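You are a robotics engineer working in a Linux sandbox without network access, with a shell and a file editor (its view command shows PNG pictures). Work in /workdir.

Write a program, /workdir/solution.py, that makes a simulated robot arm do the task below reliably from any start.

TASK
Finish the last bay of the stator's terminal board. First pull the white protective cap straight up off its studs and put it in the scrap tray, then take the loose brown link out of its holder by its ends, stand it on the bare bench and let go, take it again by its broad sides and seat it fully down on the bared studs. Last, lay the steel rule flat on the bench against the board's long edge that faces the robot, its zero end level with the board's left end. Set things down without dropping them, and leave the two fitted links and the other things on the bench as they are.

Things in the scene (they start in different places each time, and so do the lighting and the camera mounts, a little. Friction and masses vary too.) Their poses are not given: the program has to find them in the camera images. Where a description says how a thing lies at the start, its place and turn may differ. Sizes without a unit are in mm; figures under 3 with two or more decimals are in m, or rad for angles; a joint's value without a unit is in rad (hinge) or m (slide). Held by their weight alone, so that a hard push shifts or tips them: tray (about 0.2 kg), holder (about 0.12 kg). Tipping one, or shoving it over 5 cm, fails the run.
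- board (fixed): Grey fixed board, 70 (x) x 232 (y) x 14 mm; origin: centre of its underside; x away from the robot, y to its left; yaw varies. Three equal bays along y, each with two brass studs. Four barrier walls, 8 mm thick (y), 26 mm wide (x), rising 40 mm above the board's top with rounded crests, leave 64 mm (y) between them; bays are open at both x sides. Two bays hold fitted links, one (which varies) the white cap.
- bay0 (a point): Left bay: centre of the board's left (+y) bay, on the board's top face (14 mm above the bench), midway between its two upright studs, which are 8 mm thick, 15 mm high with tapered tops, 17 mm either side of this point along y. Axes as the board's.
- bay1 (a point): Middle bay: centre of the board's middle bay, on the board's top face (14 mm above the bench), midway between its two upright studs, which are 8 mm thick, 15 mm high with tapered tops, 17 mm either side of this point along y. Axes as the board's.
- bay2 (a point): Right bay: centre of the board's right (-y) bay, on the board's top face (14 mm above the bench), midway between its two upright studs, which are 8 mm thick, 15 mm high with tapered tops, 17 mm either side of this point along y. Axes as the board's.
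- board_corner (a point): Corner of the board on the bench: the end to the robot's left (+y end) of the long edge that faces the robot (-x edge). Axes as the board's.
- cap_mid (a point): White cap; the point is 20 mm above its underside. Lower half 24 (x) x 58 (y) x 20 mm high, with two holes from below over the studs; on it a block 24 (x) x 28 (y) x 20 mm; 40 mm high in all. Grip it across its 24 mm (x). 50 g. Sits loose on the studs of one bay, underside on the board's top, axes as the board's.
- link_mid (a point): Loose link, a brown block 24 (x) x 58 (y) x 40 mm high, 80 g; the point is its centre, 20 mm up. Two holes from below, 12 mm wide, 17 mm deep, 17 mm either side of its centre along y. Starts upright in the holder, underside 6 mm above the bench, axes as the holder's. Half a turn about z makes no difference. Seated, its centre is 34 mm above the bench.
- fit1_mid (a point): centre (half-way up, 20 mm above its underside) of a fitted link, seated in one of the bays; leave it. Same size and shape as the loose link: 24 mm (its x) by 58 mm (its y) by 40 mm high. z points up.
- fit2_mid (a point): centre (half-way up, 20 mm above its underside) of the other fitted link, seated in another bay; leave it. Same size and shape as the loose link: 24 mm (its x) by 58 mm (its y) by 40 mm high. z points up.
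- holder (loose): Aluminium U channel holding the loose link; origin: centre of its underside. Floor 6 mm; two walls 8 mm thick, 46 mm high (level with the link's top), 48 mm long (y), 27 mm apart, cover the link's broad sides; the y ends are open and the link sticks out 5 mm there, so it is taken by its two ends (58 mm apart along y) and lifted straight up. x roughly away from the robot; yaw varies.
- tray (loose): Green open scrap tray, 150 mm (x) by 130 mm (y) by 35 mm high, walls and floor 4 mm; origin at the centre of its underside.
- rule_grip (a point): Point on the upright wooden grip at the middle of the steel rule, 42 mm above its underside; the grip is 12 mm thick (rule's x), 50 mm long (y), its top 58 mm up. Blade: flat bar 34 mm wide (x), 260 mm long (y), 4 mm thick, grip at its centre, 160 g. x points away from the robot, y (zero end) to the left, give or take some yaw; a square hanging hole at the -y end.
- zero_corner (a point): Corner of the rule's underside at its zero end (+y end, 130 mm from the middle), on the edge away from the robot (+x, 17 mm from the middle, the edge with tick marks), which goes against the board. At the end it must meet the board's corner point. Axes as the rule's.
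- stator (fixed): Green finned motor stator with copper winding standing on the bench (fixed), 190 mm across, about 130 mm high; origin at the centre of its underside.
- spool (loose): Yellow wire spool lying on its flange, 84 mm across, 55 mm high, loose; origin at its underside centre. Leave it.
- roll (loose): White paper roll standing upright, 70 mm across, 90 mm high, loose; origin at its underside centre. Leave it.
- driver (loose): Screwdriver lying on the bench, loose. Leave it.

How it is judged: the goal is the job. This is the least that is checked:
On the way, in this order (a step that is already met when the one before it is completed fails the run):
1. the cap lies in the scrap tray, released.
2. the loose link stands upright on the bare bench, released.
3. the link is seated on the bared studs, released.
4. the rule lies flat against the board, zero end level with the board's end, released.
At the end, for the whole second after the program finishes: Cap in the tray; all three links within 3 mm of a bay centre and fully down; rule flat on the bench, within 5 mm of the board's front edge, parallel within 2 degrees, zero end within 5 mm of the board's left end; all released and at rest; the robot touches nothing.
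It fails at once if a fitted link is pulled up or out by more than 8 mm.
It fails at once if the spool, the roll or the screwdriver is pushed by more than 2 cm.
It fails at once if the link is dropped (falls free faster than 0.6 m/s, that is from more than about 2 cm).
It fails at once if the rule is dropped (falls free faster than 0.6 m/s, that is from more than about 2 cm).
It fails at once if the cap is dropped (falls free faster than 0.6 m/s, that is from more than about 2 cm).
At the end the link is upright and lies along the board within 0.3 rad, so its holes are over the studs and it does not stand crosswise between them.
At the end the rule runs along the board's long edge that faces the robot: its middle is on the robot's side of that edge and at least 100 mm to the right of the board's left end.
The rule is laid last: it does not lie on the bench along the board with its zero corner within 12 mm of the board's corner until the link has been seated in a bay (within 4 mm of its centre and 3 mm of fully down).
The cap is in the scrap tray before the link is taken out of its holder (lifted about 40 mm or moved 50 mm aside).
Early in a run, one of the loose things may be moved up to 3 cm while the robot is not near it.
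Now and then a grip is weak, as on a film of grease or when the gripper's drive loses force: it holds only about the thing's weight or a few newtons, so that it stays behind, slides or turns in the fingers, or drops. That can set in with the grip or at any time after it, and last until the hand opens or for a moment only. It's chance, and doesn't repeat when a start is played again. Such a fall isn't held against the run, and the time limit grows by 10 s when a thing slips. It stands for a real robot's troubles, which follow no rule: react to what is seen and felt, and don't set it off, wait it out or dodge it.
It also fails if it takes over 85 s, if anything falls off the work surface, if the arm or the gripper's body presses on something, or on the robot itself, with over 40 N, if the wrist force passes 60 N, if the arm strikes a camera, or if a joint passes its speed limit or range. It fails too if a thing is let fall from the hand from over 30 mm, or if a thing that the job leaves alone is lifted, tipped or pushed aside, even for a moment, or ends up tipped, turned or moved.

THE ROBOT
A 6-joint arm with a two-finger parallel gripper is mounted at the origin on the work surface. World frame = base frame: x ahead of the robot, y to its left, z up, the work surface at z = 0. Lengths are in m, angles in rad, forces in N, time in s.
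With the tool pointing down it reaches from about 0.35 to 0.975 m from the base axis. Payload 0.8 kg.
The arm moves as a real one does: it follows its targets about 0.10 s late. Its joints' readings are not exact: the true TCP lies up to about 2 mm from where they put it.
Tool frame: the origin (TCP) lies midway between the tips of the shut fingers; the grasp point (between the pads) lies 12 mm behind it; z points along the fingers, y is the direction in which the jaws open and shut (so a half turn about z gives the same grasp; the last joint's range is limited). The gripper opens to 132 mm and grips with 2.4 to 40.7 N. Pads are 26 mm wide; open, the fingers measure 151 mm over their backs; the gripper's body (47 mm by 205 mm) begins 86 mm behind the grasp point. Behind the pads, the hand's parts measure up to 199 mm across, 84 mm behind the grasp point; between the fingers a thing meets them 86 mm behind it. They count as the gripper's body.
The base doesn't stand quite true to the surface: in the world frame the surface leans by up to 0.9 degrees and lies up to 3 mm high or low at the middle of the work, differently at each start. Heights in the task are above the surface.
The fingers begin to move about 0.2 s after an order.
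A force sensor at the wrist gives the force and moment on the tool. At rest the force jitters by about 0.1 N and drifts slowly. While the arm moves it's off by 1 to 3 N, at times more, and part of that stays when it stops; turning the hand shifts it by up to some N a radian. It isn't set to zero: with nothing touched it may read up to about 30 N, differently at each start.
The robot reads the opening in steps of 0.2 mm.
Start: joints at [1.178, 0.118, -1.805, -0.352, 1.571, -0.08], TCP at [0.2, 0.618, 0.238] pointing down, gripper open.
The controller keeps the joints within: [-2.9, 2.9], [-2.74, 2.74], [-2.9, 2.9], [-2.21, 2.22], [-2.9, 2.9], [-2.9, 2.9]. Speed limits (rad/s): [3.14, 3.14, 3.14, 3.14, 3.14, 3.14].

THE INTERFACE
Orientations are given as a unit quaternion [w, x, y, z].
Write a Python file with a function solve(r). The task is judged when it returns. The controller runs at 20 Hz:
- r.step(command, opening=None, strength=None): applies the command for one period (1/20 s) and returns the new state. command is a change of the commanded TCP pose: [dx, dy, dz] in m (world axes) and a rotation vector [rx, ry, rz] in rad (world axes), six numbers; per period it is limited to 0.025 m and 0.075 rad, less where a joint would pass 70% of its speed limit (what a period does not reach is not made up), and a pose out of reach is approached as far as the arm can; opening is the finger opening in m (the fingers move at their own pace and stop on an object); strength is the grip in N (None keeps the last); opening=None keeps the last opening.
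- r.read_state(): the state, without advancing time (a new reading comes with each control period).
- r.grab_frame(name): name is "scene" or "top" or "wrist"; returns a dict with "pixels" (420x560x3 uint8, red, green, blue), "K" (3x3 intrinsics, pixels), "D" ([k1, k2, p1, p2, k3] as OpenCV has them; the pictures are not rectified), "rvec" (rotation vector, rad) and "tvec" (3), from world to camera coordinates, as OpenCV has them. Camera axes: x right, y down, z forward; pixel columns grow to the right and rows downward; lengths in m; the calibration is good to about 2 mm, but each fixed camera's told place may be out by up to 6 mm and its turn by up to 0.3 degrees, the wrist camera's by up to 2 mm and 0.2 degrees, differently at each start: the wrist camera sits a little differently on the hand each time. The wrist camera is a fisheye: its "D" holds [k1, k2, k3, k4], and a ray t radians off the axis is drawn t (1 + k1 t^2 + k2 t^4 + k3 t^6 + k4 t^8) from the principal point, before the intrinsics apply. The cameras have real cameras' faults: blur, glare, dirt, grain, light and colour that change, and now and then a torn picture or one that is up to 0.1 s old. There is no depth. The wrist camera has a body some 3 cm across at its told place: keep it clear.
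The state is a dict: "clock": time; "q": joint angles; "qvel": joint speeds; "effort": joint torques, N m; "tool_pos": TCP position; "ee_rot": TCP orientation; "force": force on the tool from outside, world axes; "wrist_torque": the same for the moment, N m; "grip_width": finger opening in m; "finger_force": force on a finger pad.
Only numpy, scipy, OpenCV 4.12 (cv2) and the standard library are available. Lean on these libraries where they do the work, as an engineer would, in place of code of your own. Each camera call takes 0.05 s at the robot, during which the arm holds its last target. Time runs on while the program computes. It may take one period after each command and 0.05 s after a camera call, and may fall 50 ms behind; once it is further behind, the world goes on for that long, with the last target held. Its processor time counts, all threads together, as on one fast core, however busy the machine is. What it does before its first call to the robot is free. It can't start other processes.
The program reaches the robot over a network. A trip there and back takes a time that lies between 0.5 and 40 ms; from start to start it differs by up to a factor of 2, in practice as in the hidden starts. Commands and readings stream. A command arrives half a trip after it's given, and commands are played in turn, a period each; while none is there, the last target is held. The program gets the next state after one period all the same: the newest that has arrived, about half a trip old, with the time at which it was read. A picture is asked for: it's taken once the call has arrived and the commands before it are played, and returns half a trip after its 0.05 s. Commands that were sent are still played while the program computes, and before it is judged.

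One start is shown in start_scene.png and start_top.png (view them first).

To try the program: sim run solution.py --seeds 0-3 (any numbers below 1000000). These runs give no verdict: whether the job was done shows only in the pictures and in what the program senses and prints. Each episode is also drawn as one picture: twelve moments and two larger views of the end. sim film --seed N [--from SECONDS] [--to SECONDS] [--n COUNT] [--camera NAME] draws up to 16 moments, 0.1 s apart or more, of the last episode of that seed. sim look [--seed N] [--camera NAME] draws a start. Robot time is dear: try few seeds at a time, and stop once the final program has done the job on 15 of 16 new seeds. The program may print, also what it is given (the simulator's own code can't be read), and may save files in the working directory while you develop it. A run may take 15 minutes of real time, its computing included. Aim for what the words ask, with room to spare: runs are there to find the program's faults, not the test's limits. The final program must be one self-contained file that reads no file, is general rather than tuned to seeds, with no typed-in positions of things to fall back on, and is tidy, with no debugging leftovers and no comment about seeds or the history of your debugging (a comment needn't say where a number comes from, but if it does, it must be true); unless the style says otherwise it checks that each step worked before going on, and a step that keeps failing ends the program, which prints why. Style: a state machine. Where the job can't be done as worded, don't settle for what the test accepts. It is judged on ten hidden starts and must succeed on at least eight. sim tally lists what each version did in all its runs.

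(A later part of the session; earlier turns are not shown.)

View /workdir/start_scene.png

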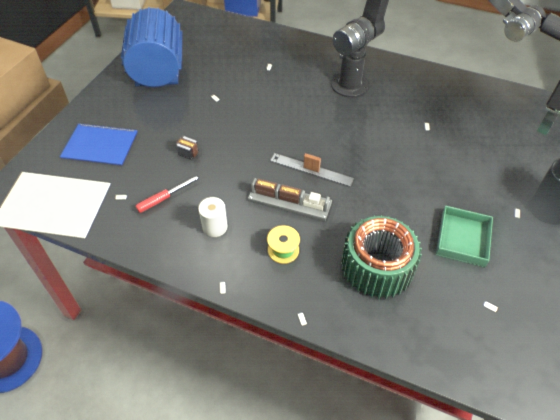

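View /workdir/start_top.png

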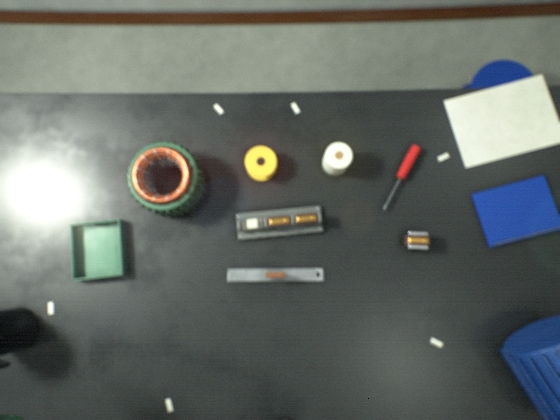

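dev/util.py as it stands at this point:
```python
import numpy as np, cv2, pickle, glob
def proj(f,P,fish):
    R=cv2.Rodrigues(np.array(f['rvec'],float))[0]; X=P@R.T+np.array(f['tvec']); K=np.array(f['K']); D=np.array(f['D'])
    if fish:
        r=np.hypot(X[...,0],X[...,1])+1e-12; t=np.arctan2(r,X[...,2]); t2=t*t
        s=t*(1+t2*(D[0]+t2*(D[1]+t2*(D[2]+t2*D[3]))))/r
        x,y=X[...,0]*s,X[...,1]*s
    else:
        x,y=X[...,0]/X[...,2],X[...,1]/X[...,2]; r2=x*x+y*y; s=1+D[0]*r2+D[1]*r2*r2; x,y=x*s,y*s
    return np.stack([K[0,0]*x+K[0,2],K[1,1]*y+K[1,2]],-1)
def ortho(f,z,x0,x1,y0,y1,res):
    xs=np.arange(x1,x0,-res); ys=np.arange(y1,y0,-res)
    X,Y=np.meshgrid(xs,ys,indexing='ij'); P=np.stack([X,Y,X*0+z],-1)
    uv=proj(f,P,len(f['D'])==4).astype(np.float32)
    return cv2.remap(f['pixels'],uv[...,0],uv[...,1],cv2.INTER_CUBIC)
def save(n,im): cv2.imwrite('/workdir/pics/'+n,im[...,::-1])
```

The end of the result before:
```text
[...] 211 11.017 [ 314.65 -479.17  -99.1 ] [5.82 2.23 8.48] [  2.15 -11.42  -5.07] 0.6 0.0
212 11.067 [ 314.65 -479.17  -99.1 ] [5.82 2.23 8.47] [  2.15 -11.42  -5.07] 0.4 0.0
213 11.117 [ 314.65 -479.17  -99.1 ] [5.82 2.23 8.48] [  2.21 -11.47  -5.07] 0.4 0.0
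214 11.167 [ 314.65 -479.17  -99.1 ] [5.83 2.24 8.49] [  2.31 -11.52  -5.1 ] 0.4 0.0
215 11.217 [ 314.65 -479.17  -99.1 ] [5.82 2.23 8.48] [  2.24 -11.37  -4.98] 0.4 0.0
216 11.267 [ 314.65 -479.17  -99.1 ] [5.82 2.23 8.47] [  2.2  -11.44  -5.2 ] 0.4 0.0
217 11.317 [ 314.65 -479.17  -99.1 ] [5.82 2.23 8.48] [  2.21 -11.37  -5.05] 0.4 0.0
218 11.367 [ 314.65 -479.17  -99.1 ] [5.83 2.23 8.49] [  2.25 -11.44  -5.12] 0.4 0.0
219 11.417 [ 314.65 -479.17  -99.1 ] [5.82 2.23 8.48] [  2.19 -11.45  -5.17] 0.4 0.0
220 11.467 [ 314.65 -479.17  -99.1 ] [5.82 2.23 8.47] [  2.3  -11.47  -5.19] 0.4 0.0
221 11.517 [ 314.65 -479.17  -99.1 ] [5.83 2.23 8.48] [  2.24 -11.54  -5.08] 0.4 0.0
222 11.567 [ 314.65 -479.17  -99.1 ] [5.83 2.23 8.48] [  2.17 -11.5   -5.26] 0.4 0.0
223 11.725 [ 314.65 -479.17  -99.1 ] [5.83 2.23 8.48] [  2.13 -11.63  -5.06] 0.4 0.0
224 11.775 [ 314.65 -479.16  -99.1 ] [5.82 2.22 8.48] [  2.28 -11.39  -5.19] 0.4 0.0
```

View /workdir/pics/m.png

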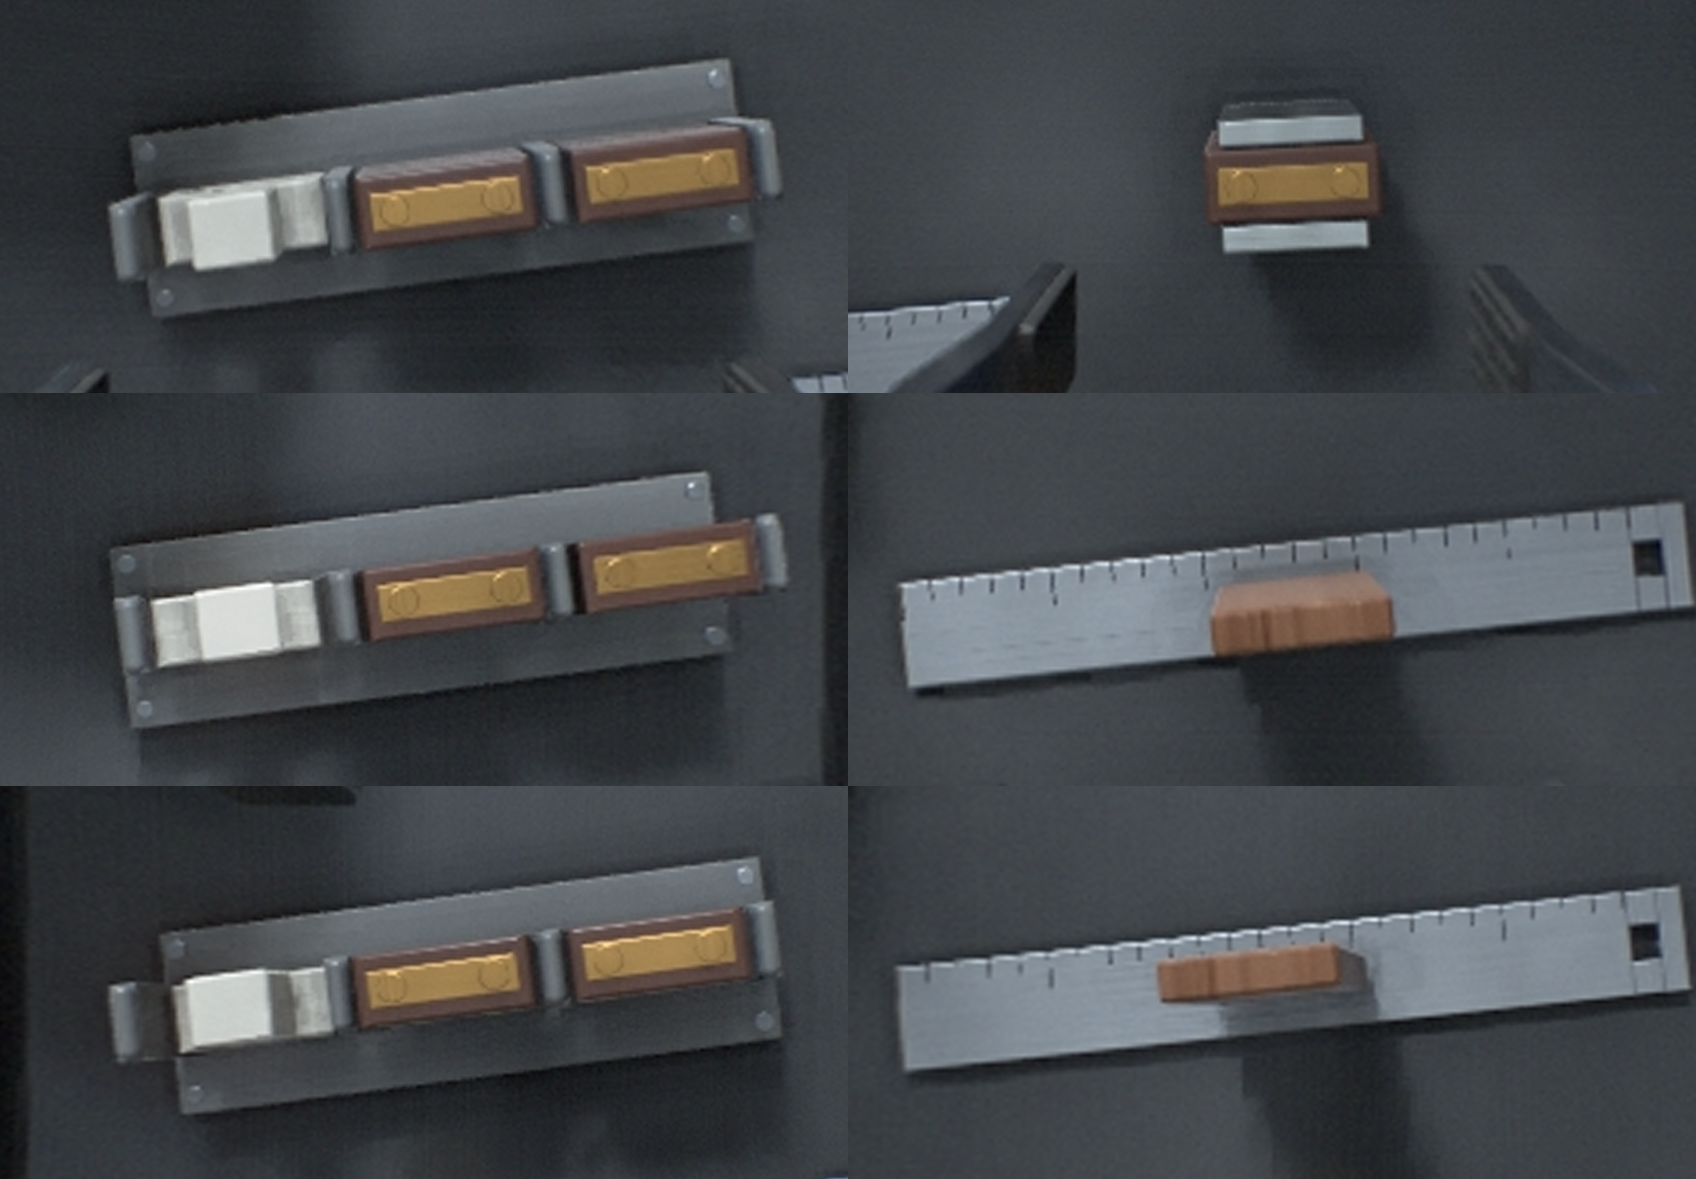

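```bash
cd /workdir/dev; cat > kin.py <<'E'
from util import *
from scipy.spatial.transform import Rotation as Ro
from scipy.optimize import least_squares
np.set_printoptions(precision=4,suppress=True,linewidth=200)
def rot(s):
    q=s['ee_rot']; return Ro.from_quat([q[1],q[2],q[3],q[0]])
fr,log=pickle.load(open('../data/p1.pkl','rb'))
Q=np.array([s['q'] for c,s in log]); P=np.array([s['tool_pos'] for c,s in log]); R=Ro.concatenate([rot(s) for c,s in log])
print(np.c_[Q,R.as_euler('ZYX')][::40])
def fk(p,Q,sg):
    Q=np.atleast_2d(Q)
    Rz=Ro.from_euler('z',Q[:,0]); a2=sg[0]*Q[:,1]; a3=a2+sg[1]*Q[:,2]; a4=a3+sg[2]*Q[:,3]
    Ry=lambda a:Ro.from_euler('y',a)
    R4=Ry(a4+p[9]); R5=R4*Ro.from_euler('x',sg[3]*(Q[:,4]-np.pi/2)); R6=R5*Ro.from_euler('z',-Q[:,5])*Ro.from_euler('x',np.pi)
    pos=np.array([p[0],p[1],p[2]])+Ry(a2).apply([p[3],0,p[4]])+Ry(a3).apply([p[5],0,p[6]])+R4.apply([p[7],0,0])+R5.apply([0,0,p[8]])
    return Rz.apply(pos),Rz*R6
best=None
import itertools
for sg in itertools.product([1,-1],repeat=4):
    def res(p):
        a,b=fk(p,Q[::6],sg); return np.r_[(a-P[::6]).ravel(),(b*R[::6].inv()).as_rotvec().ravel()]
    o=least_squares(res,[0,.05,.2,0,.4,0,.4,.1,-.25,-1.57],max_nfev=30)
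    if best is None or o.cost<best[0]: best=(o.cost,sg,o.x)
print(best)
_,sg,p=best
def ik(pos,Rr,q):
    return least_squares(lambda q:np.r_[fk(p,q,sg)[0][0]-pos,(fk(p,q,sg)[1][0]*Rr.inv()).as_rotvec()],q).x
q0=np.array([1.178, 0.118, -1.805, -0.352, 1.571, -0.08]); pc,Rc=fk(p,q0,sg); pc=pc[0];Rc=Rc[0]; print(pc,Rc.as_euler('ZYX'))
out=[]
for c,s in log:
    pc=pc+c[:3]; Rc=Ro.from_rotvec(c[3:])*Rc; q0=ik(pc,Rc,q0); out.append(np.r_[s['clock'],q0,s['q'],s['effort'],pc,s['tool_pos']])
out=np.array(out); np.save('../data/j.npy',out); pickle.dump((p,sg),open('../data/kin.pkl','wb'))
W,H=1600,170
im=np.full((H*9,W,3),255,np.uint8)
qd=np.stack([np.interp(out[:,0]-0.085,out[:,0],out[:,1+j]) for j in range(6)],1)
pd=np.stack([np.interp(out[:,0]-0.085,out[:,0],out[:,19+j]) for j in range(3)],1)
def pl(j,y,sc,col): cv2.polylines(im,[np.c_[out[:,0]/23*W,H*(j+.5)-y/sc*H/2].astype(np.int32)],False,col,1,cv2.LINE_AA)
for j in range(6):
    pl(j,0*out[:,0],1,(200,200,200)); pl(j,out[:,7+j]-qd[:,j],0.02,(255,0,0)); pl(j,np.tanh(np.gradient(qd[:,j],out[:,0])*5),1.2,(0,0,255))
for j in range(3):
    pl(6+j,0*out[:,0],1,(200,200,200)); pl(6+j,out[:,22+j]-pd[:,j],0.01,(255,0,0))
save('m.png',im)
E
python3 kin.py
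```

View /workdir/pics/m.png

```text
[[ 1.1836  0.1259 -1.8065 -0.336   1.5744 -0.08    1.2636  0.0252 -3.136 ]
 [ 0.6074 -0.1455 -2.0053 -0.309   1.5488  0.3083  0.2991 -0.0258  3.1267]
 [-0.1207 -0.3984 -2.2064 -0.2327  1.5723 -0.1162 -0.0045  0.0043 -3.1396]
 [ 0.1733 -0.0771 -2.2529 -0.5943  1.5728 -0.281   0.4543  0.0098 -3.1367]
 [ 0.1669 -0.0345 -2.2039 -0.5978  1.5696 -1.4012  1.5681  0.0013 -3.1411]
 [ 0.1669 -0.0338 -2.2038 -0.5978  1.5697 -1.4009  1.5677  0.0014 -3.1404]
 [ 0.1669 -0.0338 -2.2038 -0.5978  1.5697 -0.8249  0.9918  0.0018 -3.1413]
 [ 0.1689 -0.0338 -2.2027 -0.5965  1.5704  0.5494 -0.3805  0.0012  3.1404]
 [ 0.1459 -0.0544 -2.2095 -0.5977  1.5743  1.7111 -1.5651  0.0054 -3.1289]
 [-0.4014 -0.2361 -2.377  -0.5665  1.5679  0.9202 -1.3216 -0.0001  3.1369]
 [-0.4168 -0.2686 -2.4064 -0.5559  1.5749 -0.43    0.0132  0.0083 -3.1332]]
(np.float64(3.6410953123517955e-26), (1, -1, 1, 1), array([-0.    ,  0.0518,  0.2073, -0.    ,  0.4255, -0.    ,  0.4642,  0.1621, -0.2313, -1.5708]))
[0.2001 0.6183 0.2383] [ 1.258   0.0002 -3.1414]
```

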